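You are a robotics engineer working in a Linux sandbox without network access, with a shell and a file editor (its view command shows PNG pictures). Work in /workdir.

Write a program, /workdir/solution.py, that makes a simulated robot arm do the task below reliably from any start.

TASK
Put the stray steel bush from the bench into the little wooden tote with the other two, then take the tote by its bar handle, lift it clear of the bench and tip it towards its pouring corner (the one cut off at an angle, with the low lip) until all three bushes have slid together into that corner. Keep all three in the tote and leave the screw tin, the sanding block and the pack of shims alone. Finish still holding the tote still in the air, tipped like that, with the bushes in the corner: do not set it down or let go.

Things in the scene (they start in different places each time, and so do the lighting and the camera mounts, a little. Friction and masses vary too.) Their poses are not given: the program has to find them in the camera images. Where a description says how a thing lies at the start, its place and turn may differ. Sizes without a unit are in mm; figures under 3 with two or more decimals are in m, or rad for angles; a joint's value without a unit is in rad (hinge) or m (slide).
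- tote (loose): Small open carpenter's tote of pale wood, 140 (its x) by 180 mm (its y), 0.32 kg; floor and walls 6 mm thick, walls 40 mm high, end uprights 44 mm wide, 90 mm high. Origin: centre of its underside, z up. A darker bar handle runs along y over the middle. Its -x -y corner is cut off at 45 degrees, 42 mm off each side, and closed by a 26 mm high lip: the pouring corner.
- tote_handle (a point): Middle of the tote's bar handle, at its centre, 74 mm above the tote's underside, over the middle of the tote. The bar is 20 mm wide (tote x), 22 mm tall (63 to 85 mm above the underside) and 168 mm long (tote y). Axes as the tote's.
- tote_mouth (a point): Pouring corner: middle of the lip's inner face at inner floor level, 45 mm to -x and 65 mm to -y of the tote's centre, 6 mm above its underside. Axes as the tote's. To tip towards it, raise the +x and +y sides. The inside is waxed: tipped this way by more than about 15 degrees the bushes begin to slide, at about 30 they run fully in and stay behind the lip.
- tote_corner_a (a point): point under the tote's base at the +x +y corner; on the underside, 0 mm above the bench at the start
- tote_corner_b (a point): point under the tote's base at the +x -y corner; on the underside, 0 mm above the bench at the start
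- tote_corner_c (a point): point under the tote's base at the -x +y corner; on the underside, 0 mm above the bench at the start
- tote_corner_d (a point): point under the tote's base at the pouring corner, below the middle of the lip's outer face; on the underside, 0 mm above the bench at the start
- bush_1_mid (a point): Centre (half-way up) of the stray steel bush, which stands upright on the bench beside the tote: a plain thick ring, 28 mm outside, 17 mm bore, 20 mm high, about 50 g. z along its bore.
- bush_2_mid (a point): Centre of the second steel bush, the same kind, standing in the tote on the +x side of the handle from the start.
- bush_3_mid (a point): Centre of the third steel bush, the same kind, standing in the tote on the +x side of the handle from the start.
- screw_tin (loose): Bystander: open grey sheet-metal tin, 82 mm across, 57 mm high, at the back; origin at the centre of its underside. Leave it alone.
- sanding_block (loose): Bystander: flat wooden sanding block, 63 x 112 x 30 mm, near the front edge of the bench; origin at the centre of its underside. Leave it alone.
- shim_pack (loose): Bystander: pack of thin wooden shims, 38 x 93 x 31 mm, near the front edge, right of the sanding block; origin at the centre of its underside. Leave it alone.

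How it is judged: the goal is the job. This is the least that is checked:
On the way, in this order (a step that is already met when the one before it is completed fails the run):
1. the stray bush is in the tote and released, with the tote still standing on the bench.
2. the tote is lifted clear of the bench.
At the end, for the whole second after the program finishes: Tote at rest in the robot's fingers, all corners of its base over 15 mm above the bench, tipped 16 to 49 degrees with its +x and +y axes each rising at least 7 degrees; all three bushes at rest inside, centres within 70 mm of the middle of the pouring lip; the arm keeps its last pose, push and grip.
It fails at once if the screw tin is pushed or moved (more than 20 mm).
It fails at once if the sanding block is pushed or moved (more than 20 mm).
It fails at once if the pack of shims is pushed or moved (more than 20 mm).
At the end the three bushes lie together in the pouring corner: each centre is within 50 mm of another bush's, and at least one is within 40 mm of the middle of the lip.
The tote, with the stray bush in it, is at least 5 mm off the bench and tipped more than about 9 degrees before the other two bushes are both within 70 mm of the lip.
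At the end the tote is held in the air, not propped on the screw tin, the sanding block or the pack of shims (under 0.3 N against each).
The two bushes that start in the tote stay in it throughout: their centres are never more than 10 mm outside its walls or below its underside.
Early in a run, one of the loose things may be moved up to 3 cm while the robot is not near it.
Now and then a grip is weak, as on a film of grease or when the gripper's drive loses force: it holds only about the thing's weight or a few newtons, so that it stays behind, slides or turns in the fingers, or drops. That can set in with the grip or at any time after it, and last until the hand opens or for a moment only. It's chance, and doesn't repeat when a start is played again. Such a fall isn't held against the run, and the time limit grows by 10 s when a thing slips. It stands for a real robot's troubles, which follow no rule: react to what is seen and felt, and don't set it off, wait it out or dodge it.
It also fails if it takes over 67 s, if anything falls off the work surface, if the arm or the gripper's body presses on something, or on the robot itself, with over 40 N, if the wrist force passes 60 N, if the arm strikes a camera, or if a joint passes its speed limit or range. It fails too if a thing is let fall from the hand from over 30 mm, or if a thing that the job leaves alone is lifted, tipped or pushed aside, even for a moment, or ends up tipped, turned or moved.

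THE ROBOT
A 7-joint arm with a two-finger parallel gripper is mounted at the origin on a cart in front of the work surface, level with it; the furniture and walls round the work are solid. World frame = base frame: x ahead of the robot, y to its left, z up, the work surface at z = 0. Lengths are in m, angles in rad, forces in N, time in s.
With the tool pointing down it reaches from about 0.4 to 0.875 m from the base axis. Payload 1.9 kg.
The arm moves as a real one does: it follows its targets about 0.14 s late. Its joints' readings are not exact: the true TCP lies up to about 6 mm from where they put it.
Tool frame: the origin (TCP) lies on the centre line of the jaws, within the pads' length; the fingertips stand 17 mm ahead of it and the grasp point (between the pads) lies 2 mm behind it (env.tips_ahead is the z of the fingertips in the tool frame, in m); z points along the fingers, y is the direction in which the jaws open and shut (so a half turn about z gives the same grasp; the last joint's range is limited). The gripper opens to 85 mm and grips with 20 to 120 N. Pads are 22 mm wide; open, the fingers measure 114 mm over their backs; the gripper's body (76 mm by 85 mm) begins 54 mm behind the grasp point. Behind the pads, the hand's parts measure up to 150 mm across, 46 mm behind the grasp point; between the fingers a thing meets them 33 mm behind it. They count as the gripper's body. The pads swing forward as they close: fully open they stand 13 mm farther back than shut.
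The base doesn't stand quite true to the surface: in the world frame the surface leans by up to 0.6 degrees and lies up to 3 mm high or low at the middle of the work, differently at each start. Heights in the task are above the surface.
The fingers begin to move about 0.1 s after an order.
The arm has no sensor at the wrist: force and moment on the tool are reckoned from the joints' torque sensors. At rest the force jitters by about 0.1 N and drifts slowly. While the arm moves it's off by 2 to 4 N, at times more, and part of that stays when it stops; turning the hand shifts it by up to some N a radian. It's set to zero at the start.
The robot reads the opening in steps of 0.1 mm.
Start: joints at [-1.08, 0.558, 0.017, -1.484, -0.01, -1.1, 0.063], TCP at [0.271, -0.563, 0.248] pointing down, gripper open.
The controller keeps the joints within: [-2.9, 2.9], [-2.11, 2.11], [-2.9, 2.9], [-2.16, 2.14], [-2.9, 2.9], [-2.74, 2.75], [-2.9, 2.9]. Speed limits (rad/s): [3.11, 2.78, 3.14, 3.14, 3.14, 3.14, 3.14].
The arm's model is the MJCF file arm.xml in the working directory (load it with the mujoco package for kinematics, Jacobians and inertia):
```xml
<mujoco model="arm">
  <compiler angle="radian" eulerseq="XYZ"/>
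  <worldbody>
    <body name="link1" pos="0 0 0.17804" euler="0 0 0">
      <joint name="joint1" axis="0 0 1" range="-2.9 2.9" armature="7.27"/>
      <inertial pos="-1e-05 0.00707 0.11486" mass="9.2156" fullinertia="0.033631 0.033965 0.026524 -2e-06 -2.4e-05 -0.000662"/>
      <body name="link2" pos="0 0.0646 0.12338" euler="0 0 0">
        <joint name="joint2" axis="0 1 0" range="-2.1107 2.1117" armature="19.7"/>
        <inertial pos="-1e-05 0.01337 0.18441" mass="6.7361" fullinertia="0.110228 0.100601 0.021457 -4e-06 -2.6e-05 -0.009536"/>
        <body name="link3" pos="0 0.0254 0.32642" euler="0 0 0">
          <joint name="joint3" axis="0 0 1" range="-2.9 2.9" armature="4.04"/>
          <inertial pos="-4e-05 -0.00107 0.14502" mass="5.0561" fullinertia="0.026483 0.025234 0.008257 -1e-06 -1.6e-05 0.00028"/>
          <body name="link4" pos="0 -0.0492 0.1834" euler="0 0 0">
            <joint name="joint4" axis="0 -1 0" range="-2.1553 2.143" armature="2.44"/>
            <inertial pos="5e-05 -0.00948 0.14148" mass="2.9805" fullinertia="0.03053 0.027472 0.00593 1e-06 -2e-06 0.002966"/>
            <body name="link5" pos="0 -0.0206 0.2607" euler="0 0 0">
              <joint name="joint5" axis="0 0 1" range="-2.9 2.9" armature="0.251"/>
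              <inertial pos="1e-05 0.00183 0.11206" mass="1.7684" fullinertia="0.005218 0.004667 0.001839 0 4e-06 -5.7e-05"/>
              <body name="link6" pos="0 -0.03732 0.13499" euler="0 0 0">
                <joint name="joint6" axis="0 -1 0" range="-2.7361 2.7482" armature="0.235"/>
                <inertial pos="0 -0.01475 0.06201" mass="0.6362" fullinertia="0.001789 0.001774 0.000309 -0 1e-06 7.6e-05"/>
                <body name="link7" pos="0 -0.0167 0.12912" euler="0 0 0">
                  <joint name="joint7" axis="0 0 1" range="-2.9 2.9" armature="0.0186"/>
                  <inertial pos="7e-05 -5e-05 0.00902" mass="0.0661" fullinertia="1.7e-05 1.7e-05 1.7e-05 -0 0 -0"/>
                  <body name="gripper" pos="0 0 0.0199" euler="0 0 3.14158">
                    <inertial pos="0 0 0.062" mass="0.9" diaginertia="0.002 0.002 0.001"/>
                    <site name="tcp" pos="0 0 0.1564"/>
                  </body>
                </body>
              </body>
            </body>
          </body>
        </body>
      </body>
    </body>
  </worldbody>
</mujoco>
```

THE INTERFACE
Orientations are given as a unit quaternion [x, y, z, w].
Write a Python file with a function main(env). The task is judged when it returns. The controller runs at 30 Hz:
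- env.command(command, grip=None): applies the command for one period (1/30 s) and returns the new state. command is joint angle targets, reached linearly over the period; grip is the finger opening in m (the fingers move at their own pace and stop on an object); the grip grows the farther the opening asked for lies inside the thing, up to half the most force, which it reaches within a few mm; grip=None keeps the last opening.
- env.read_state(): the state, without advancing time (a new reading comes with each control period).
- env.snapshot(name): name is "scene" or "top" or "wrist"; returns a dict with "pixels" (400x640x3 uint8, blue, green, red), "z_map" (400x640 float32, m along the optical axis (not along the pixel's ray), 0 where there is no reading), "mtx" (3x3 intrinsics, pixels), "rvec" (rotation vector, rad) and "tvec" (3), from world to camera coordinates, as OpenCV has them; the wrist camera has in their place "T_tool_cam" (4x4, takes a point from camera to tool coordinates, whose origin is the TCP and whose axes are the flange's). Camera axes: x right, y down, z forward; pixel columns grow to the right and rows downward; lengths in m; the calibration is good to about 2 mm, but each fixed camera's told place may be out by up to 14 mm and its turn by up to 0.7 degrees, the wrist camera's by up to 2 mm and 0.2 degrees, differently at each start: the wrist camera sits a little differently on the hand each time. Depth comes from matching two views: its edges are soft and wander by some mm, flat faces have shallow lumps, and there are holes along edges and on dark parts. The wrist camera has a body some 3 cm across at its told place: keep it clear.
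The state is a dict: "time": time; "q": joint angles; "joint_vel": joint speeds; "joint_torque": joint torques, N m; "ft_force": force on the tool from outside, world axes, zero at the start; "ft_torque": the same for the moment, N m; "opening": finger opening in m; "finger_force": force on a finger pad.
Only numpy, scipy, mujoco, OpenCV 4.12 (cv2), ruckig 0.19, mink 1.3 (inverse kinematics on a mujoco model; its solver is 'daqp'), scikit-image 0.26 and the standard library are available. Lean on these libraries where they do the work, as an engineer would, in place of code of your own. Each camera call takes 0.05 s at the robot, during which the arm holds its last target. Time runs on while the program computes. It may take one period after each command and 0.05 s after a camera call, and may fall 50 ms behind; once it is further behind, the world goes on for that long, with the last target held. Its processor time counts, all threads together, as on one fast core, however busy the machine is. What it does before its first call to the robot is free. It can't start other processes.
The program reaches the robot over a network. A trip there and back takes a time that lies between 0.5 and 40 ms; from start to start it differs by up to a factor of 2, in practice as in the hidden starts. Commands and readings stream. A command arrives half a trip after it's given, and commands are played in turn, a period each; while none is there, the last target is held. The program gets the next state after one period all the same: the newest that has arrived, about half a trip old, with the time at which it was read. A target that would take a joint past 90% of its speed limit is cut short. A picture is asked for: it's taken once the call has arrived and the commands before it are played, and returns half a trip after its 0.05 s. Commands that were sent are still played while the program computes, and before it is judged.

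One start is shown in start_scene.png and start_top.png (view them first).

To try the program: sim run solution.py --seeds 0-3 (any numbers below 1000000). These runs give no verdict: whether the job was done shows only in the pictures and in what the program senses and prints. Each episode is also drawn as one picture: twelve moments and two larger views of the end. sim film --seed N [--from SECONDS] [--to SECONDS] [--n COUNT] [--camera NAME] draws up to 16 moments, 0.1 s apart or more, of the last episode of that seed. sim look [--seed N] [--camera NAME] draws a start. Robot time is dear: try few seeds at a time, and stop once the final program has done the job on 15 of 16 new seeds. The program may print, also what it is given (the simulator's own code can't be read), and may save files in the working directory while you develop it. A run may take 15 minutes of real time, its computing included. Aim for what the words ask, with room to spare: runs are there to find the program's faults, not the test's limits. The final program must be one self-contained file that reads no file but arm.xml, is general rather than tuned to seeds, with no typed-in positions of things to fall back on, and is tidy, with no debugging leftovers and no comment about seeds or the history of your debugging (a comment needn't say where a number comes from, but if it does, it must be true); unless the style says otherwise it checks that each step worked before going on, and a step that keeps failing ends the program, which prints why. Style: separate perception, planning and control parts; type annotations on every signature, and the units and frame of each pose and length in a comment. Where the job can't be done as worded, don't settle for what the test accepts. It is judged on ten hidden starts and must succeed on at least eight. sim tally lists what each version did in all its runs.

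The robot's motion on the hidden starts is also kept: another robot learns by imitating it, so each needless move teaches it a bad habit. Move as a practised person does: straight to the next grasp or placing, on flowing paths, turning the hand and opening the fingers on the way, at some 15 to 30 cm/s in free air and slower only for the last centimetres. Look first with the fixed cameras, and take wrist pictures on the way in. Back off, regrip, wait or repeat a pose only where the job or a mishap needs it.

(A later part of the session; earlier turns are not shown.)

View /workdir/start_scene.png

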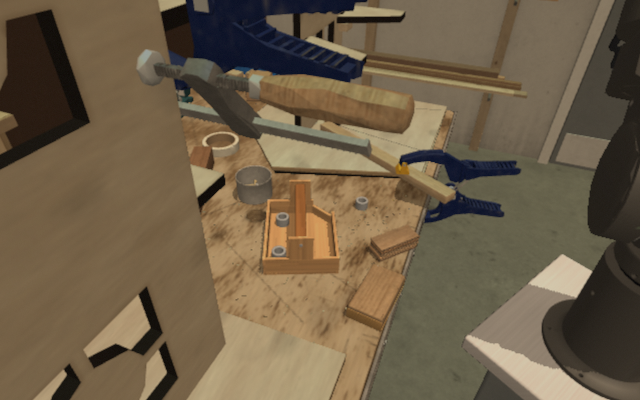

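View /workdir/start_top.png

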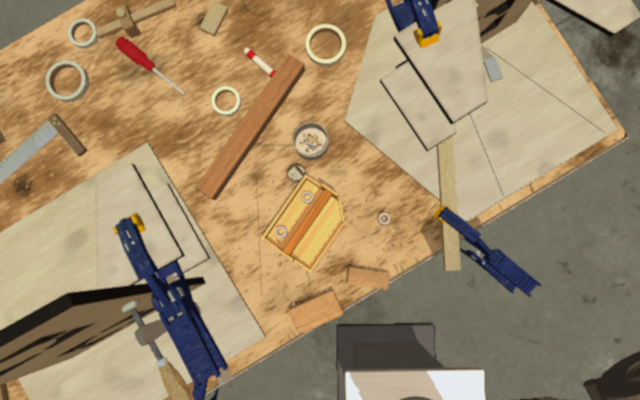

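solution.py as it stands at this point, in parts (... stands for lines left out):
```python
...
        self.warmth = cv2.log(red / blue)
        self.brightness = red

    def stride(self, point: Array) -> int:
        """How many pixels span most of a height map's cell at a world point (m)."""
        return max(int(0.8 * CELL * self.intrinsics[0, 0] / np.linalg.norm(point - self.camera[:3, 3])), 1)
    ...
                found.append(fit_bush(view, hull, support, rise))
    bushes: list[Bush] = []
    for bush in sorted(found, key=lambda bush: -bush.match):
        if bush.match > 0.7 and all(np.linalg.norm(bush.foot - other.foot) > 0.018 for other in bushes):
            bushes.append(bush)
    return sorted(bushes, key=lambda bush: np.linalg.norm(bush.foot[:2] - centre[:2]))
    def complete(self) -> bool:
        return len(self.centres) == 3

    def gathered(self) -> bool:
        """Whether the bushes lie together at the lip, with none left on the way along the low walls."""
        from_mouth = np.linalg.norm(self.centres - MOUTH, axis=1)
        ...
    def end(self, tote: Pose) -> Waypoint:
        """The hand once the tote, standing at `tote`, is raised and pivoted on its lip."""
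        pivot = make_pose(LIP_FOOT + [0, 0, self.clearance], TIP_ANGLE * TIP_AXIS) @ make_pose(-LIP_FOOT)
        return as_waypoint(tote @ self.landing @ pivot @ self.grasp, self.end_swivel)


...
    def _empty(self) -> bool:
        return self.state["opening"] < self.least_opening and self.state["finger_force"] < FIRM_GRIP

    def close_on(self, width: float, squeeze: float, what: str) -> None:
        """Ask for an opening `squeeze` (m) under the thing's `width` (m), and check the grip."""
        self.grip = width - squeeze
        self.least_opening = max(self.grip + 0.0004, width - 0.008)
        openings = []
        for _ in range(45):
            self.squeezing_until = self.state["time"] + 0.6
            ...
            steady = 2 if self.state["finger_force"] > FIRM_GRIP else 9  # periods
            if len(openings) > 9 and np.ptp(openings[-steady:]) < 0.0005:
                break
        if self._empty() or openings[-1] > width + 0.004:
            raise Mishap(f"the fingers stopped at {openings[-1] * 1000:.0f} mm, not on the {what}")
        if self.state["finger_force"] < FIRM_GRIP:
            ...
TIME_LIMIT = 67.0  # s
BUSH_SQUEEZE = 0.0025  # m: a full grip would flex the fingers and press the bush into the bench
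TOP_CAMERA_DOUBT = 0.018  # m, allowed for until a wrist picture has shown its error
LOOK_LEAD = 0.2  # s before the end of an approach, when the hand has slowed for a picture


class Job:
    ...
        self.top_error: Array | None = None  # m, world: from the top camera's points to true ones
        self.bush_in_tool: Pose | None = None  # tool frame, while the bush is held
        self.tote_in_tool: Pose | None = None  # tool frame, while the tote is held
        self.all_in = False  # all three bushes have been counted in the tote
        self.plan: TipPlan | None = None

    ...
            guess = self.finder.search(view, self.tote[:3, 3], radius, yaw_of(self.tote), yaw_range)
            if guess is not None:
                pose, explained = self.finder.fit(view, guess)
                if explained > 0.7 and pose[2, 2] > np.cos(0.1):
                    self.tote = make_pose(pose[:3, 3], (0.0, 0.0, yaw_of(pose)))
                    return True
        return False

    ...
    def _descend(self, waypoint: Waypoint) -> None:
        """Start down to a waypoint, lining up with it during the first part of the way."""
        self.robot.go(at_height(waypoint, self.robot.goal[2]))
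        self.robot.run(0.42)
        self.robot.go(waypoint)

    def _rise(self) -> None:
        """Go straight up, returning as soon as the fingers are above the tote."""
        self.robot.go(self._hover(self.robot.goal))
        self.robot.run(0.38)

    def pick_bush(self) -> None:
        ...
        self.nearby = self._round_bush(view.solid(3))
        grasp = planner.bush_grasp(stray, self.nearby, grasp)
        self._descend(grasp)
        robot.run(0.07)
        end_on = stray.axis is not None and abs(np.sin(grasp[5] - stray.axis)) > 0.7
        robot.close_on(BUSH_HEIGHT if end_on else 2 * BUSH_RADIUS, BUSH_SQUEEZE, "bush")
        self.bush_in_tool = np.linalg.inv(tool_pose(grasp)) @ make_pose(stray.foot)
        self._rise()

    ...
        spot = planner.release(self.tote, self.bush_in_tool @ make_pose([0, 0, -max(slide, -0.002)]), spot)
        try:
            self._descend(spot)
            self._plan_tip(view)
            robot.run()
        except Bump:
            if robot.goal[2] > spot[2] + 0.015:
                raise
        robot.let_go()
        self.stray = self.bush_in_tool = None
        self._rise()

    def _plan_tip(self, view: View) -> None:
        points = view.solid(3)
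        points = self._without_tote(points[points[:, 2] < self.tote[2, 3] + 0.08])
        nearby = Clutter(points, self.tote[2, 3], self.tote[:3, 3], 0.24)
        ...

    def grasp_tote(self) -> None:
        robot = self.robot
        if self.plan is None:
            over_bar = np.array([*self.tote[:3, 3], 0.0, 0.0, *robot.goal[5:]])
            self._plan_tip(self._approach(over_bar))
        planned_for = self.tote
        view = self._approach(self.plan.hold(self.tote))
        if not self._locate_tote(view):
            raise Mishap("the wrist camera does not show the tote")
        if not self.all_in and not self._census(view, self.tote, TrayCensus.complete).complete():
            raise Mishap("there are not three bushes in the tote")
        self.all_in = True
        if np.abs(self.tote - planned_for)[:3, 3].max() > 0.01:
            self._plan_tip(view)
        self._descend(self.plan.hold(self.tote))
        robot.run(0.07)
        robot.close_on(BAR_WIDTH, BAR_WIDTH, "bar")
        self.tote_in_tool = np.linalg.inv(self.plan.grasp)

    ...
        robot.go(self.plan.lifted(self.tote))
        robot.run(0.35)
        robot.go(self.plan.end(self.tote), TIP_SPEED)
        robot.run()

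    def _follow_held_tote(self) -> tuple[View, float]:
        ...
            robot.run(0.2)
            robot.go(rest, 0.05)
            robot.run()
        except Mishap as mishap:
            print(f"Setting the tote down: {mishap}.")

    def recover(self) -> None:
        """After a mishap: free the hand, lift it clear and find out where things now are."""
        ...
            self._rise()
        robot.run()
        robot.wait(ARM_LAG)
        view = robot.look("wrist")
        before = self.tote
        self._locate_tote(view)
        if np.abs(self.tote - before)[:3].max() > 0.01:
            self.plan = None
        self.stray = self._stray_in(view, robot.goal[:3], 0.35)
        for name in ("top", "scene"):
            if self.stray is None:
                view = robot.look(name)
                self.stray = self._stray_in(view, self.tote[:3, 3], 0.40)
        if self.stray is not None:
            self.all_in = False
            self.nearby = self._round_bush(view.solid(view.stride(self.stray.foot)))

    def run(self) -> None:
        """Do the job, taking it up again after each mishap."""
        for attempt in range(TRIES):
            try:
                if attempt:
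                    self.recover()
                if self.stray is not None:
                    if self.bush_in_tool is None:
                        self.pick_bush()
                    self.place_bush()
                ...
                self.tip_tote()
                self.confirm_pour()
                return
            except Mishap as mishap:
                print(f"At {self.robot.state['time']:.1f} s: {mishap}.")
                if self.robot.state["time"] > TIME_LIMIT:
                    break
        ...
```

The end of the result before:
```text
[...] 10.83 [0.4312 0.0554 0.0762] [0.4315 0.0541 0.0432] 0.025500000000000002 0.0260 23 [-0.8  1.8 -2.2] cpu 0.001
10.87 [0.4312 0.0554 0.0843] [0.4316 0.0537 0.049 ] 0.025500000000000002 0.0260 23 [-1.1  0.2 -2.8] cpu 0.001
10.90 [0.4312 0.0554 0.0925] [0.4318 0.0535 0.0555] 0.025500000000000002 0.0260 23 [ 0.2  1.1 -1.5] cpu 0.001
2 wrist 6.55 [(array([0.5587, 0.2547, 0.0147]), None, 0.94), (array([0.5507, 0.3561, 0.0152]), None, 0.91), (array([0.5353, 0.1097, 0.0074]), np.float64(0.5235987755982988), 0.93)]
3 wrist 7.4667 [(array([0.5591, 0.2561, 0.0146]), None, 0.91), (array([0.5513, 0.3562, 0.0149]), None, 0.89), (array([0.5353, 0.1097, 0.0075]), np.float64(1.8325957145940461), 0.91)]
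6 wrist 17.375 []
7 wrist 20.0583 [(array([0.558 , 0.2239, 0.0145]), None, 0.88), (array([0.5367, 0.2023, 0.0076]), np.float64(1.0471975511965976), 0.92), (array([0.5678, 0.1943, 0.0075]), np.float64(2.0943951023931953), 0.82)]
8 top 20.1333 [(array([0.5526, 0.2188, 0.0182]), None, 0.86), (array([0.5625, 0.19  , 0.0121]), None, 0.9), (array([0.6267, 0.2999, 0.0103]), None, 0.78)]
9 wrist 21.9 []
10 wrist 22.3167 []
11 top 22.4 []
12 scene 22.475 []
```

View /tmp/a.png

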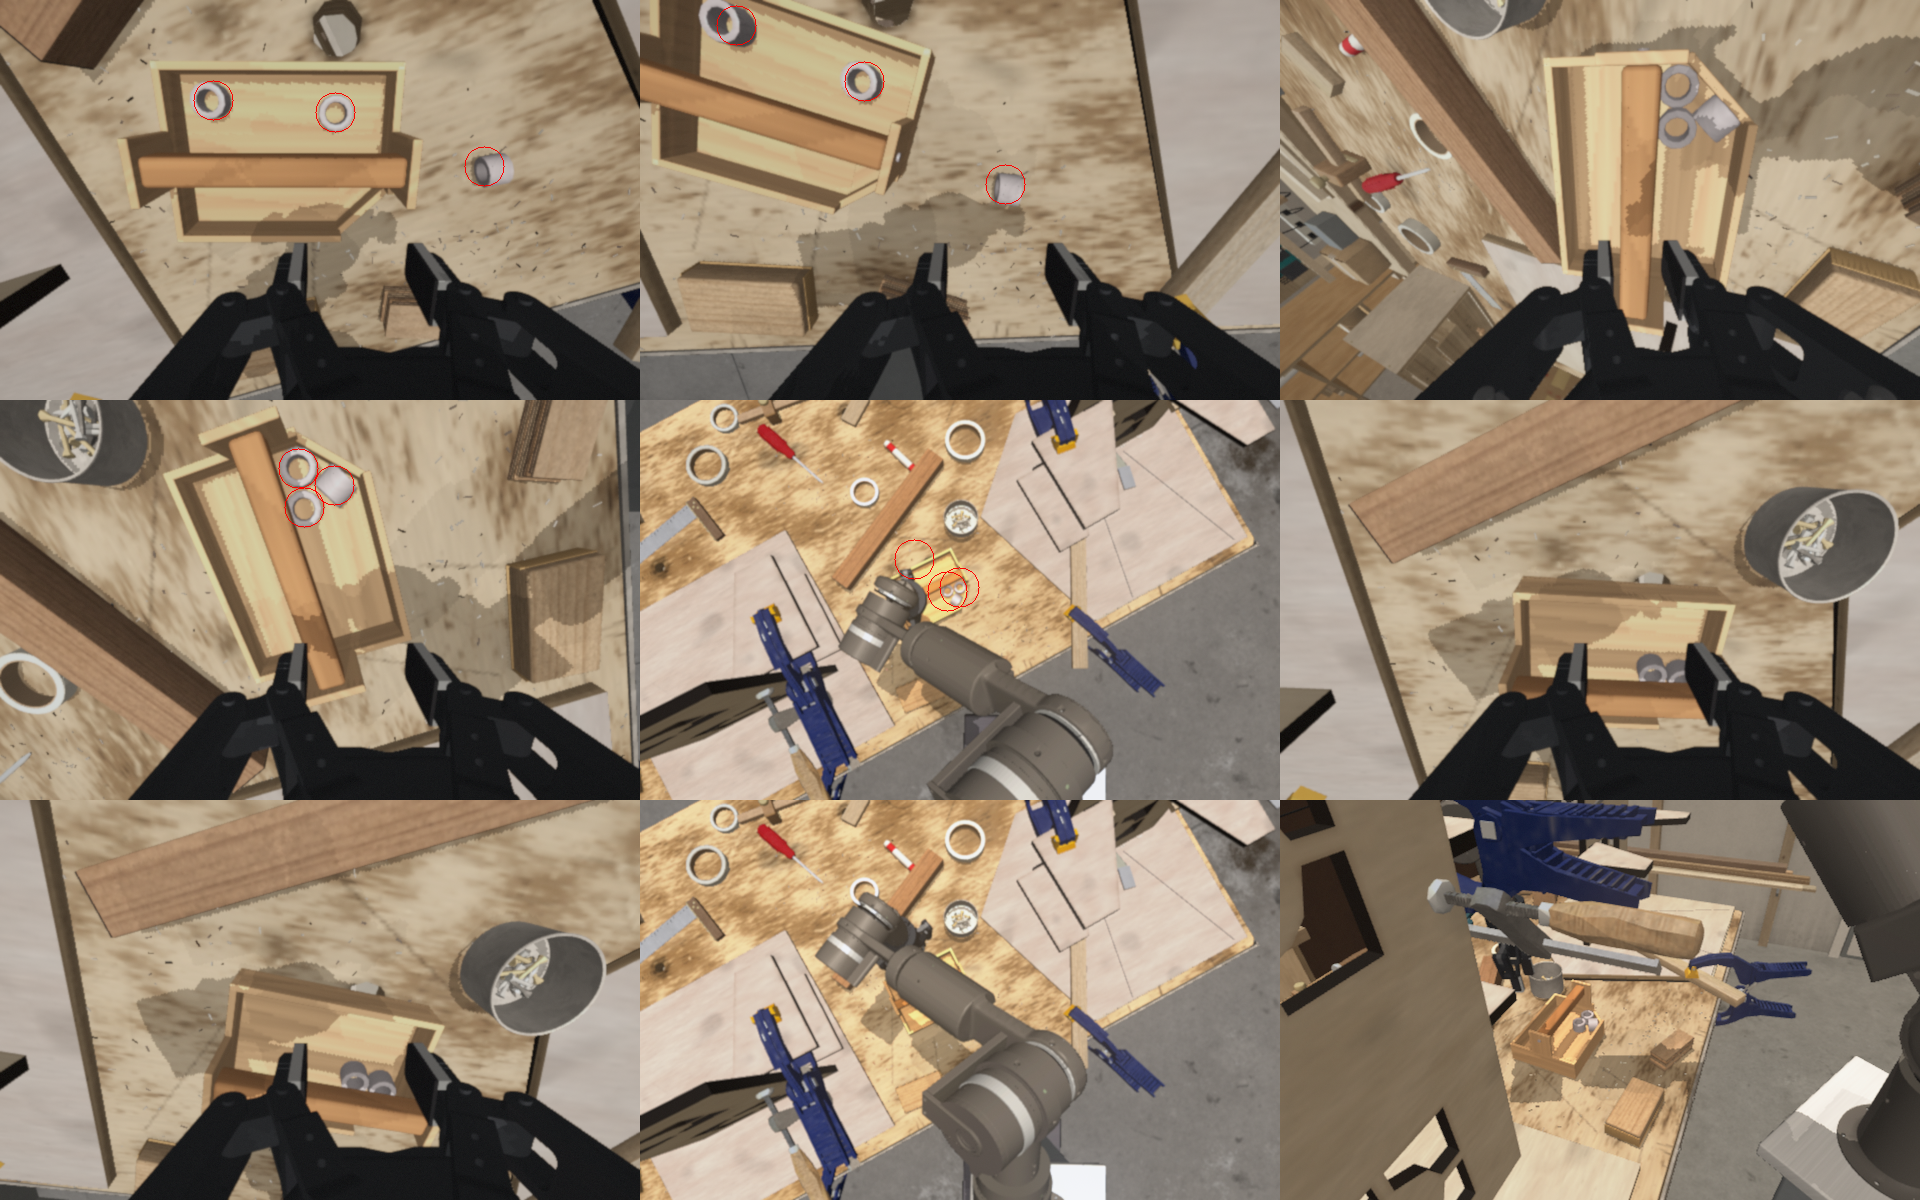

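```bash
cd /workdir; python - <<'E'
s=open('solution.py').read()
def rep(a,b):
    global s
    assert s.count(a)==1,(s.count(a),a); s=s.replace(a,b)
rep('bush.match > 0.7 and','bush.match > 0.8 and')
rep('''    def stride(self''','''    def shift(self, offset: Array) -> None:
        """Correct the camera's place by an offset (m, world)."""
        self.camera = make_pose(offset) @ self.camera
        self.points += offset.astype(np.float32)

    def stride(self''')
rep('''def wrap(''','''def levelled(pose: Pose) -> Pose:
    """The pose with its z axis set upright in the world."""
    return make_pose(pose[:3, 3], (0.0, 0.0, yaw_of(pose)))


def wrap(''')
rep('as_waypoint(tote @ self.landing @ pivot','as_waypoint(levelled(tote) @ self.landing @ pivot')
rep('''pose[2, 2] > np.cos(0.1):
                    self.tote = make_pose(pose[:3, 3], (0.0, 0.0, yaw_of(pose)))
''','''pose[2, 2] > np.cos(0.3):
                    self.tote = levelled(pose) if pose[2, 2] > np.cos(0.04) else pose
''')
rep('''    def close_on(self, width: float, squeeze: float, what: str) -> None:
        """Ask for an opening `squeeze` (m) under the thing's `width` (m), and check the grip."""
        self.grip = width - squeeze
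        self.least_opening = max(self.grip + 0.0004, width - 0.008)
''','''    def close_on(self, opening: float, widest: float, what: str) -> None:
        """Ask for an opening (m), and check that a thing up to `widest` (m) is held firmly."""
        self.grip = opening
        self.least_opening = max(opening + 0.0004, widest / 2)
''')
rep('openings[-1] > width + 0.004','openings[-1] > widest + 0.004')
rep('''        end_on = stray.axis is not None and abs(np.sin(grasp[5] - stray.axis)) > 0.7
        robot.close_on(BUSH_HEIGHT if end_on else 2 * BUSH_RADIUS, BUSH_SQUEEZE, "bush")
''','''        narrowest = 2 * BUSH_RADIUS if stray.axis is None else BUSH_HEIGHT
        robot.close_on(narrowest - BUSH_SQUEEZE, 2 * BUSH_RADIUS, "bush")
''')
rep('robot.close_on(BAR_WIDTH, BAR_WIDTH, "bar")','robot.close_on(0.0, BAR_WIDTH, "bar")')
rep('''            self._plan_tip(view)
            robot.run()
''','''            robot.run()
''')
rep('''        self.stray = self.bush_in_tool = None
        self._rise()
''','''        self.stray = self.bush_in_tool = None
        robot.go(self._hover(robot.goal))
        self._plan_tip(view)
        robot.run(RISE_LEAD)
''')
rep('self.robot.run(0.38)','self.robot.run(RISE_LEAD)')
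rep('self.robot.run(0.42)','self.robot.run(LINE_UP_LEAD)')
s=s.replace('robot.run(0.07)','robot.run(GRIP_LEAD)')
rep('''LOOK_LEAD = 0.2  # s before the end of an approach, when the hand has slowed for a picture
''','''# How long before the end of a stroke the next thing starts (s):
LOOK_LEAD = 0.20  # the wrist picture, once the hand has slowed
LINE_UP_LEAD = 0.42  # the descent, while the hand lines up
GRIP_LEAD = 0.07  # the order to close, which the fingers follow late
RISE_LEAD = 0.38  # the move sideways, once a rise has nearly cleared the tote
''')
rep('''        if self.plan is None:
            over_bar = np.array([*self.tote[:3, 3], 0.0, 0.0, *robot.goal[5:]])
            self._plan_tip(self._approach(over_bar))
''','')
rep('''        if not self.all_in and not self._census(view, self.tote, TrayCensus.complete).complete():
            raise Mishap("there are not three bushes in the tote")
''','''        if not self.all_in and not self._census(view, self.tote, TrayCensus.has_stray).has_stray():
            raise Mishap("the stray bush is not seen in the tote")
''')
rep('''    def gathered(self''','''    def has_stray(self) -> bool:
        """Whether the third bush is in, given that the first two start on the +x side."""
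        return self.complete() or bool((self.centres[:, 0] < -0.02).any())

    def gathered(self''')
rep('# all three bushes have been counted in the tote','# the stray bush has been seen in the tote')
rep('''        except Mishap as mishap:
            print(f"Setting the tote down: {mishap}.")
''','''        except Bump:
            if robot.goal[2] > rest[2] + 0.025:
                raise
''')
a=s.index('''        view = robot.look("wrist")
        before = self.tote
''');b=s.index('    def run(self) -> None:\n        """Do the job')
s=s[:a]+'''        view = robot.look("wrist")
        self._locate_tote(view)
        self._seek_stray(view)
        if self.stray is None:
            self._plan_tip(view)

    def _seek_stray(self, wrist: View) -> None:
        """Look for a bush on the bench: in a wrist view, then, if one is missing, in the fixed ones."""
        view, hand = wrist, self.robot.goal[:3]
        self.stray = self._stray_in(view, hand, 0.35)
        if self.stray is None and self._census(view, self.tote, TrayCensus.complete).complete():
            return
        for name in ("top", "scene"):
            if self.stray is None:
                view = self.robot.look(name)
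                view.shift(camera_error(view, wrist, hand))
                self.stray = self._stray_in(view, self.tote[:3, 3], 0.40)
        if self.stray is not None:
            self.all_in = False
            self.nearby = self._round_bush(view.solid(view.stride(self.stray.foot)))

'''+s[b:]
open('solution.py','w').write(s)
E
cat -n solution.py | sed -n '1,420p'
```

```bash
cd /workdir; cat -n solution.py | sed -n '420,800p'
```

```bash
cd /workdir; cat -n solution.py | sed -n '800,1200p'
```

```text
     1	"""Put the stray bush in the tote, lift the tote by its bar and tip it to its pouring corner.
     2	
     3	Lengths are in m, angles in rad, forces in N, times in s. Frames:
     4	  world  the robot's base frame, z up, the bench near z = 0
     5	  tool   origin at the TCP, z along the fingers, y along the jaws' travel
     6	  tote   origin at the centre of the underside, z up, the bar along y
     7	A Pose is a 4x4 matrix taking points from the named frame into the world, unless its
     8	comment says otherwise. A Waypoint is (x, y, z, lean x, lean y, yaw, swivel), world frame:
     9	the tool points down, is turned by yaw and then leant by a level rotation vector; swivel
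    10	is the third joint's angle, which swings the elbow aside.
    11	"""
    12	from __future__ import annotations
    13	
    14	import itertools
    15	import time
    16	from collections.abc import Callable, Iterable
    17	from dataclasses import dataclass
    18	from typing import Any, TypeVar
    19	
    20	import cv2
    21	import mink
    22	import mujoco
    23	import numpy as np
    24	import ruckig
    25	from scipy.spatial import cKDTree
    26	
    27	Array = np.ndarray
    28	Pose = np.ndarray
    29	Waypoint = np.ndarray
    30	Option = TypeVar("Option")
    31	
    32	
    33	class Failure(Exception):
    34	    """The job cannot go on."""
    35	
    36	
    37	class Mishap(Exception):
    38	    """A step went wrong in a way that another try may put right."""
    39	
    40	
    41	class Bump(Mishap):
    42	    """The hand, or what it holds, ran into something."""
    43	
    44	
    45	# ======================================================================================
    46	# Geometry of the things and of the hand
    47	# ======================================================================================
    48	
    49	BUSH_RADIUS = 0.014  # m
    50	BUSH_HEIGHT = 0.020  # m
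    51	BUSH_RIMS = np.array([[BUSH_RADIUS * np.cos(angle), BUSH_RADIUS * np.sin(angle), end * BUSH_HEIGHT / 2]
    52	                      for angle in np.radians(np.arange(0, 360, 15)) for end in (-1, 1)])  # m, from its centre
    53	FLOOR_TOP = 0.006  # m, tote z
    54	BAR_WIDTH = 0.020  # m, along tote x
    55	BAR_CENTRE = np.array([0.0, 0.0, 0.074])  # m, tote frame
    56	MOUTH = np.array([-0.045, -0.065, 0.006])  # m, tote frame: middle of the lip's inner face
    57	LIP_FOOT = np.array([-0.049, -0.069, 0.0])  # m, tote frame: bottom of the lip's outer face
    58	BASE_OUTLINE = np.array([[0.070, 0.090, 0.0], [0.070, -0.090, 0.0], [-0.028, -0.090, 0.0],
    59	                         [-0.070, -0.048, 0.0], [-0.070, 0.090, 0.0]])  # m, tote frame
    60	# Boxes in the tote frame, low ones first: centre (m), half sizes (m), turn about z (rad).
    61	TOTE_BOXES = (
    62	    ((0.0, 0.0, 0.003), (0.064, 0.084, 0.003), 0.0),  # floor
    63	    ((-0.0469, -0.0669, 0.013), (0.0297, 0.003, 0.013), -np.pi / 4),  # lip
    64	    ((0.067, 0.0, 0.020), (0.003, 0.090, 0.020), 0.0),  # walls
    65	    ((-0.067, 0.021, 0.020), (0.003, 0.069, 0.020), 0.0),
    66	    ((0.0, 0.087, 0.020), (0.070, 0.003, 0.020), 0.0),
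    67	    ((0.021, -0.087, 0.020), (0.049, 0.003, 0.020), 0.0),
    68	    ((0.0, 0.0, 0.074), (0.010, 0.084, 0.011), 0.0),  # bar
    69	    ((0.0, 0.087, 0.045), (0.022, 0.003, 0.045), 0.0),  # uprights
    70	    ((0.0, -0.087, 0.045), (0.022, 0.003, 0.045), 0.0),
    71	)
    72	
    73	TIPS_AHEAD = 0.017  # m, tool z of the fingertips
    74	OPENING = 0.052  # m, jaws ready for the bush or the bar
    75	# Spheres round the ready hand, its camera and the wrist: x, y, z (tool frame), radius; m.
    76	FINGER_SPHERES = np.array([
    77	    [0.0, side * y, z, radius] for side in (-1, 1)
    78	    for y, z, radius in ((0.031, 0.004, 0.013), (0.033, -0.015, 0.014),
    79	                         (0.043, -0.045, 0.021), (0.046, -0.072, 0.027))])
    80	WRIST_SPHERES = np.array([
    81	    [0.0, 0.0, -0.105, 0.043], [0.0, 0.0, -0.150, 0.043], [0.0, 0.0, -0.200, 0.043],
    82	    [0.0, 0.0, -0.250, 0.043], [0.0, 0.0, -0.305, 0.048], [0.078, -0.020, -0.126, 0.022]])
    83	# Spheres round the arm: x, y, z (the link's frame), radius; m.
    84	LINK_SPHERES = {
    85	    "link2": np.array([[0.0, 0.025, z, 0.070] for z in (0.10, 0.18, 0.26, 0.34, 0.42)]),
    86	    "link3": np.array([[0.0, y, 0.183, 0.075] for y in (-0.05, 0.02)]),
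    87	    "link4": np.array([[0.0, -0.021, z, 0.048] for z in (0.07, 0.13, 0.18, 0.23, 0.28, 0.33)]),
    88	    "link5": np.array([[0.0, y, 0.135, 0.052] for y in (-0.005, 0.040)]),
    89	}
    90	SHOULDER = np.array([0.0, 0.0, 0.301])  # m, world
    91	SHORTEST_REACH = 0.44  # m, shoulder to wrist with the elbow fully bent and no swivel
    92	DOWN = np.diag([1.0, -1.0, -1.0])  # tool axes in the world at zero yaw and lean
    93	
    94	
    95	def make_pose(position: Array, rotvec: Iterable[float] = (0.0, 0.0, 0.0)) -> Pose:
    96	    """Pose from a position (m) and a rotation vector (rad), both in the parent frame."""
    97	    pose = np.eye(4)
    98	    pose[:3, :3] = cv2.Rodrigues(np.array(rotvec, float))[0]
    99	    pose[:3, 3] = position
   100	    return pose
   101	
   102	
   103	def transform(pose: Pose, points: Array) -> Array:
   104	    """Points (m) of the pose's own frame in its parent frame."""
   105	    return points @ pose[:3, :3].T + pose[:3, 3]
   106	
   107	
   108	def placed(pose: Pose, spheres: Array) -> Array:
   109	    """Spheres (x, y, z, radius; m) of the pose's own frame in its parent frame."""
   110	    return np.c_[transform(pose, spheres[:, :3]), spheres[:, 3]]
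   111	
   112	
   113	def yaw_of(pose: Pose) -> float:
   114	    """Heading of the pose's x axis (rad, world)."""
   115	    return float(np.arctan2(pose[1, 0], pose[0, 0]))
   116	
   117	
   118	def levelled(pose: Pose) -> Pose:
   119	    """The pose with its z axis set upright in the world."""
   120	    return make_pose(pose[:3, 3], (0.0, 0.0, yaw_of(pose)))
   121	
   122	
   123	def wrap(angle: float) -> float:
   124	    """The same angle within half a turn of zero (rad)."""
   125	    return (angle + np.pi) % (2 * np.pi) - np.pi
   126	
   127	
   128	def tool_pose(waypoint: Waypoint) -> Pose:
   129	    """The tool pose (world) that a waypoint stands for."""
   130	    pose = make_pose(waypoint[:3], (*waypoint[3:5], 0.0))
   131	    pose[:3, :3] = pose[:3, :3] @ make_pose(np.zeros(3), (0.0, 0.0, waypoint[5]))[:3, :3] @ DOWN
   132	    return pose
   133	
   134	
   135	def as_waypoint(tool: Pose, swivel: float) -> Waypoint:
   136	    """A tool pose (world) as a waypoint, its yaw wound so that the last joint can follow."""
   137	    up = -tool[:3, 2]
   138	    lean = np.array([-up[1], up[0], 0.0]) / np.sinc(np.arccos(np.clip(up[2], -1, 1)) / np.pi)
   139	    bearing = np.arctan2(tool[1, 3], tool[0, 3])
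   140	    yaw = bearing + wrap(yaw_of(make_pose(np.zeros(3), -lean) @ tool) - bearing)
   141	    return np.array([*tool[:3, 3], *lean[:2], yaw, swivel])
   142	
   143	
   144	def at_height(waypoint: Waypoint, z: float) -> Waypoint:
   145	    """The waypoint moved straight up or down to world z (m)."""
   146	    return np.array([*waypoint[:2], z, *waypoint[3:]])
   147	
   148	
   149	def over_tote(local: Array, grow: float) -> Array:
   150	    """Which points (m, tote frame) lie within the tote's outline widened by `grow` (m)."""
   151	    x, y = local[..., 0], local[..., 1]
   152	    return ((np.abs(x) < 0.070 + grow) & (np.abs(y) < 0.090 + grow)
   153	            & (x + y > LIP_FOOT[:2].sum() - grow * np.sqrt(2)))
   154	
   155	
   156	# ======================================================================================
   157	# Perception
   158	# ======================================================================================
   159	
   160	CELL = 0.004  # m, side of a height map's cell
   161	STEEL_CONTRASTS = (0.10, 0.15, 0.21, 0.28)  # trial drops in log(red / blue) from wood to steel
   162	PIXEL_EDGES = np.array([[0.5, 0.0], [-0.5, 0.0], [0.0, 0.5], [0.0, -0.5]])  # pixels
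   163	
   164	
   165	class View:
   166	    """One picture as world points and a colour measure that shadows do not change."""
   167	
   168	    def __init__(self, shot: dict[str, Any], tool: Pose) -> None:
   169	        self.tool = tool  # where the hand was
   170	        if "T_tool_cam" in shot:
   171	            camera = tool @ shot["T_tool_cam"]
   172	        else:
   173	            camera = np.linalg.inv(make_pose(shot["tvec"], shot["rvec"]))
   174	        self.camera = camera
   175	        self.intrinsics = shot["mtx"]
   176	        self.depth = shot["z_map"]  # m along the optical axis
   177	        self.valid = self.depth > 0
   178	        rows, columns = self.depth.shape
   179	        to_ray = (camera[:3, :3] @ np.linalg.inv(self.intrinsics)).astype(np.float32)
   180	        rays = (np.arange(columns, dtype=np.float32)[None, :, None] * to_ray[:, 0]
   181	                + (np.arange(rows, dtype=np.float32)[:, None, None] * to_ray[:, 1] + to_ray[:, 2]))
   182	        self.points = rays * self.depth[..., None] + camera[:3, 3].astype(np.float32)  # m, world
   183	        blue, _, red = cv2.split(shot["pixels"].astype(np.float32) + 1.0)
   184	        self.warmth = cv2.log(red / blue)
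   185	        self.brightness = red
   186	
   187	    def shift(self, offset: Array) -> None:
   188	        """Correct the camera's place by an offset (m, world)."""
   189	        self.camera = make_pose(offset) @ self.camera
   190	        self.points += offset.astype(np.float32)
   191	
   192	    def stride(self, point: Array) -> int:
   193	        """How many pixels span most of a height map's cell at a world point (m)."""
   194	        return max(int(0.8 * CELL * self.intrinsics[0, 0] / np.linalg.norm(point - self.camera[:3, 3])), 1)
   195	
   196	    def solid(self, stride: int) -> Array:
   197	        """A thinned list of points (m, world), without those smeared across depth edges."""
   198	        window = np.ones((3, 3), np.uint8)
   199	        near = cv2.erode(np.where(self.valid, self.depth, np.float32(9.0)), window)
   200	        keep = self.valid & (cv2.dilate(self.depth, window) - near < 0.025 * self.depth)
   201	        return self.points[::stride, ::stride][keep[::stride, ::stride]]
   202	
   203	    def project(self, points: Array) -> Array:
   204	        """Pixel (column, row) of world points (m)."""
   205	        image = transform(np.linalg.inv(self.camera), points) @ self.intrinsics.T
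   206	        return image[..., :2] / image[..., 2:]
   207	
   208	    def on_level(self, pixel: Array, z: float) -> Array:
   209	        """The point (m, world) at height z (m) that is seen at a pixel (column, row)."""
   210	        ray = self.camera[:3, :3] @ np.linalg.solve(self.intrinsics, [*pixel, 1.0])
   211	        return self.camera[:3, 3] + ray * (z - self.camera[2, 3]) / ray[2]
   212	
   213	
   214	def bench_level(heights: Array) -> float:
   215	    """The commonest of the heights (m, world z) that could be the bench."""
   216	    counts, edges = np.histogram(heights, bins=70, range=(-0.035, 0.035))
   217	    peak = edges[np.convolve(counts, [1, 2, 3, 2, 1], "same").argmax()] + 0.0005
   218	    close = heights[np.abs(heights - peak) < 0.004]
   219	    return float(np.median(close)) if len(close) else 0.0
   220	
   221	
   222	def height_map(points: Array, corner: Array, size: int, empty: float) -> Array:
   223	    """Highest world z (m) in each cell of a square whose low corner is at world xy (m)."""
   224	    cells = np.floor((points[:, :2] - corner) / CELL).astype(int)
   225	    inside = ((cells >= 0) & (cells < size)).all(axis=1)
   226	    heights = np.full(size * size, empty, np.float32)
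   227	    np.maximum.at(heights, cells[inside] @ [size, 1], points[inside, 2].astype(np.float32))
   228	    return heights.reshape(size, size)
   229	
   230	
   231	def bench_grain(view: View, centre: Array, cells: int) -> tuple[Array, float]:
   232	    """The bare bench's colour pattern on a square grid round world xy `centre` (m), and its z (m)."""
   233	    steps = (np.arange(cells) - (cells - 1) / 2) * CELL / 2
   234	    grid = np.stack(np.meshgrid(centre[0] + steps, centre[1] + steps, [0.0], indexing="ij"), -1)[:, :, 0]
   235	    heights = np.where(view.valid, view.points[..., 2], np.float32(-1.0))
   236	    for _ in range(2):
   237	        pixels = view.project(grid).astype(np.float32)
   238	        z = cv2.remap(heights, pixels, None, cv2.INTER_NEAREST, borderValue=-1.0)
   239	        grid[..., 2] = level = bench_level(z)
   240	    bare = (np.abs(z - level) < 0.006).astype(np.float32)
   241	    warmth = cv2.remap(view.warmth, pixels, None, cv2.INTER_LINEAR)
   242	    mean = cv2.blur(warmth * bare, (15, 15)) / (cv2.blur(bare, (15, 15)) + 1e-6)
   243	    return np.clip(warmth - mean, -0.08, 0.08) * bare, level
   244	
   245	
   246	def camera_error(fixed: View, wrist: View, centre: Array) -> Array:
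   247	    """Shift (m, world) from a fixed view's points to the wrist view's, by the grain round `centre`."""
   248	    slack = 20  # grid steps each way
   249	    large, fixed_level = bench_grain(fixed, centre, 140 + 2 * slack)
   250	    small, wrist_level = bench_grain(wrist, centre, 140)
   251	    column, row = cv2.minMaxLoc(cv2.matchTemplate(large, small, cv2.TM_CCORR_NORMED))[3]
   252	    return np.array([(slack - row) * CELL / 2, (slack - column) * CELL / 2, wrist_level - fixed_level])
   253	
   254	
   255	class ToteFinder:
   256	    """Finds the tote by its height map, then fits its boxes to the depth points."""
   257	
   258	    TEMPLATE = 61  # cells
   259	    YAWS = np.radians(np.arange(-180, 180, 4))
   260	
   261	    def __init__(self) -> None:
   262	        centres, axes, halves = [], [], []
   263	        for centre, half, turn in TOTE_BOXES:
   264	            box = make_pose(np.zeros(3), (0.0, 0.0, turn))[:3, :3].T
   265	            for normal, sign in itertools.product(range(3), (-1, 1)):
   266	                order = [(normal + 1) % 3, (normal + 2) % 3, normal]
   267	                centres.append(centre + sign * half[normal] * box[normal])
   268	                axes.append(box[order] * [[1], [1], [sign]])
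   269	                halves.append(np.array(half)[order] * [1, 1, 0])
   270	        # Faces, tote frame: centre (m), rows (side, side, outward normal), half sizes (m).
   271	        self.centres, self.axes, self.halves = map(np.array, (centres, axes, halves))
   272	        self.templates = [self._template(yaw) for yaw in self.YAWS]
   273	
   274	    def _template(self, yaw: float) -> Array:
   275	        """Heights (m) of the standing tote turned by yaw (rad, world), seen from above."""
   276	        steps = (np.arange(self.TEMPLATE * 2) - self.TEMPLATE + 0.5) * CELL / 2
   277	        grid = np.stack([*np.meshgrid(steps, steps, indexing="ij"), np.zeros((len(steps),) * 2)], -1)
   278	        heights = np.zeros(grid.shape[:2], np.float32)
   279	        for centre, half, turn in TOTE_BOXES:
   280	            box = make_pose(np.zeros(3), (0.0, 0.0, yaw)) @ make_pose(centre, (0.0, 0.0, turn))
   281	            local = transform(np.linalg.inv(box), grid)
   282	            heights[(np.abs(local[..., :2]) < np.array(half[:2]) + 0.001).all(-1)] = centre[2] + half[2]
   283	        return cv2.resize(heights, (self.TEMPLATE,) * 2, interpolation=cv2.INTER_AREA)
   284	
   285	    def search(self, view: View, centre: Array, radius: float, yaw: float = 0.0,
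   286	               yaw_range: float = np.pi) -> Pose | None:
   287	        """Rough pose of the standing tote within `radius` (m) of world xy `centre` (m)."""
   288	        size = self.TEMPLATE + 2 * int(radius / CELL)
   289	        corner = centre[:2] - size * CELL / 2
   290	        stride = view.stride(centre)
   291	        wood = (view.valid & (view.warmth > 0.1))[::stride, ::stride]
   292	        heights = height_map(view.points[::stride, ::stride][wood], corner, size, -1.0)
   293	        level = bench_level(heights)
   294	        heights = np.where(heights < level + 0.11, np.maximum(heights - level, 0), 0).astype(np.float32)
   295	        best, pose = 0.45, None
   296	        for turn, template in zip(self.YAWS, self.templates):
   297	            if abs(wrap(turn - yaw)) <= yaw_range:
   298	                scores = cv2.matchTemplate(heights, template, cv2.TM_CCOEFF_NORMED)
   299	                _, score, _, (column, row) = cv2.minMaxLoc(scores)
   300	                if score > best:
   301	                    xy = corner + (np.array([row, column]) + self.TEMPLATE / 2) * CELL
   302	                    best, pose = score, make_pose([*xy, level], (0.0, 0.0, turn))
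   303	        return pose
   304	
   305	    def fit(self, view: View, guess: Pose) -> tuple[Pose, float]:
   306	        """Tote pose refined from a guess, and the share of the nearby wood that it explains."""
   307	        thin = np.s_[::view.stride(guess[:3, 3]), ::view.stride(guess[:3, 3])]
   308	        wood = view.valid[thin] & (view.warmth[thin] > 0.25) & (view.brightness[thin] > 25)
   309	        local = transform(np.linalg.inv(guess), view.points[thin][wood])
   310	        z = local[:, 2]
   311	        local = local[over_tote(local, 0.012) & (z > 0.014) & (z < 0.11)
   312	                      | over_tote(local, -0.014) & (np.abs(z) < 0.014)]
   313	        if len(local) < 100:
   314	            return guess, 0.0
   315	        points = transform(guess, local[::len(local) // 700 + 1])
   316	        eye = transform(np.linalg.inv(guess), view.camera[:3, 3])
   317	        facing = np.einsum("fi,fi->f", eye - self.centres, self.axes[:, 2]) > 0
   318	        axes, halves = self.axes[facing], self.halves[facing]
   319	        origins = np.einsum("fij,fj->fi", axes, self.centres[facing])
   320	        pose, each = guess, np.arange(len(points))
   321	        for scale in np.geomspace(0.010, 0.002, 10):  # m, residual that halves a point's weight
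   322	            local = transform(np.linalg.inv(pose), points)
   323	            on_face = (local @ axes.reshape(-1, 3).T).reshape(len(points), -1, 3) - origins
   324	            beyond = on_face - np.clip(on_face, -halves, halves)
   325	            nearest = np.einsum("nfi,nfi->nf", beyond, beyond).argmin(axis=1)
   326	            offset = np.einsum("ni,nij->nj", beyond[each, nearest], axes[nearest])
   327	            distance = np.linalg.norm(offset, axis=1) + 1e-9
   328	            normal = offset / distance[:, None]
   329	            weight = 1 / (1 + (distance / scale) ** 2)
   330	            jacobian = np.hstack([normal, np.cross(local, normal)]) * weight[:, None]
   331	            step = np.linalg.lstsq(jacobian, distance * weight, rcond=1e-4)[0]
   332	            pose = pose @ make_pose(step[:3], step[3:])
   333	        return pose, float(np.mean(distance < 0.003))
   334	
   335	
   336	@dataclass
   337	class Bush:
   338	    """A bush on the bench or on the tote's floor."""
   339	
   340	    foot: Array  # m, world: the point of its support under its centre
   341	    axis: float | None  # rad, world: heading of the bore if it lies on its side
   342	    match: float  # overlap of its outline with the one seen, 0 to 1
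   343	
   344	
   345	def fit_bush(view: View, hull: Array, support: float, rise: float) -> Bush:
   346	    """The bush whose outline best fits a convex hull (pixels); it rises `rise` from z = `support` (m)."""
   347	    moments = cv2.moments(hull)
   348	    middle = np.array([moments["m10"], moments["m01"]]) / moments["m00"]
   349	    fits = []
   350	    for axis in [None, *np.radians(np.arange(0, 180, 15))] if rise > 0.021 else [None]:
   351	        half = np.array([0, 0, BUSH_HEIGHT / 2 if axis is None else BUSH_RADIUS])
   352	        turn = np.zeros(3) if axis is None else np.pi / 2 * np.array([-np.sin(axis), np.cos(axis), 0])
   353	        centre = view.on_level(middle, support + half[2])
   354	        outline = cv2.convexHull(view.project(transform(make_pose(centre, turn), BUSH_RIMS)).astype(np.float32))
   355	        shared = cv2.intersectConvexConvex(outline, hull)[0]
   356	        fits.append(Bush(centre - half, axis, shared / (cv2.contourArea(outline) + moments["m00"] - shared)))
   357	    return max(fits[1:] if rise > 0.025 else fits, key=lambda bush: bush.match)
   358	
   359	
   360	def find_bushes(view: View, centre: Array, radius: float) -> list[Bush]:
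   361	    """Bushes within `radius` (m) of world xy `centre` (m), nearest first."""
   362	    x, y, z = cv2.split(view.points)
   363	    near = view.valid & ((x - float(centre[0])) ** 2 + (y - float(centre[1])) ** 2 < radius ** 2)
   364	    level = bench_level(z[near][::5])
   365	    bench = near & (np.abs(z - level) < 0.008)
   366	    if not bench.any():
   367	        return []
   368	    wood = np.median(view.warmth[bench][::5])
   369	    low = ~(view.valid & ((z > level + 0.042) | (z < level - 0.015)))
   370	    metres_per_pixel = np.median(view.depth[bench][::5]) / view.intrinsics[0, 0]
   371	    found = []
   372	    for contrast in STEEL_CONTRASTS:
   373	        steel = (low & (view.warmth < wood - contrast)).astype(np.uint8)
   374	        _, labels, stats, _ = cv2.connectedComponentsWithStats(steel)
   375	        extent = stats[:, 2:4] * metres_per_pixel
   376	        for label in np.flatnonzero((extent.min(axis=1) > 0.016) & (extent.max(axis=1) < 0.06)):
   377	            left, top, width, height, area = stats[label]
   378	            window = np.s_[max(top - height, 0):top + 2 * height, max(left - width, 0):left + 2 * width]
   379	            blob, valid = labels[window] == label, view.valid[window]
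   380	            if (blob & near[window]).sum() < 0.4 * area:
   381	                continue
   382	            support = bench_level(z[window][valid & ~blob])
   383	            rise = np.percentile(z[window][blob & valid], 85) - support
   384	            if 0.006 < rise < 0.034 and abs(support - level) < 0.015:
   385	                pixels = cv2.findNonZero(blob.astype(np.uint8)) + [window[1].start, window[0].start]
   386	                hull = cv2.convexHull((pixels + PIXEL_EDGES).reshape(-1, 2).astype(np.float32))
   387	                found.append(fit_bush(view, hull, support, rise))
   388	    bushes: list[Bush] = []
   389	    for bush in sorted(found, key=lambda bush: -bush.match):
   390	        if bush.match > 0.8 and all(np.linalg.norm(bush.foot - other.foot) > 0.018 for other in bushes):
   391	            bushes.append(bush)
   392	    return sorted(bushes, key=lambda bush: np.linalg.norm(bush.foot[:2] - centre[:2]))
   393	
   394	
   395	def slide_in_fingers(view: View, bush: Pose, height: float) -> float:
   396	    """How far (m) a held bush of the given height (m) hangs below the pose expected of its foot."""
   397	    local = transform(np.linalg.inv(bush), view.points[::2, ::2][view.valid[::2, ::2]])
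   398	    x, y, z = local.T
   399	    top = z[(np.abs(x) < BUSH_RADIUS) & (np.abs(y) < 0.007) & (z > -0.010) & (z < height + 0.010)]
   400	    return height - float(np.percentile(top, 80)) if len(top) > 50 else 0.0
   401	
   402	
   403	class TrayCensus:
   404	    """Where the bushes are in the tote, gathered from one or more views."""
   405	
   406	    SPOTS = np.array([spot for spot in itertools.product(np.arange(-0.052, 0.053, 0.002),
   407	                                                         np.arange(-0.072, 0.073, 0.002), [0.016])
   408	                      if over_tote(np.array(spot), -0.0175)])  # m, tote frame: possible centres
   409	    RING = np.array([[0.0113 * np.cos(angle), 0.0113 * np.sin(angle), BUSH_HEIGHT / 2]
   410	                     for angle in np.radians(np.arange(0, 360, 22.5))])  # m, round a bush's top face
   411	
   412	    def __init__(self) -> None:
   413	        self.centres = np.zeros((0, 3))  # m, tote frame
   414	        self.maybe_taken = np.ones(len(self.SPOTS), bool)  # spots not yet seen to be empty
   415	
   416	    def add(self, view: View, tote: Pose) -> None:
   417	        """Take in a view that shows the tote at the given pose."""
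   418	        samples = transform(tote, self.SPOTS[:, None] + self.RING)
   419	        column, row = np.moveaxis(np.rint(view.project(samples)).astype(int), -1, 0)
   420	        inside = (row >= 0) & (row < view.depth.shape[0]) & (column >= 0) & (column < view.depth.shape[1])
```

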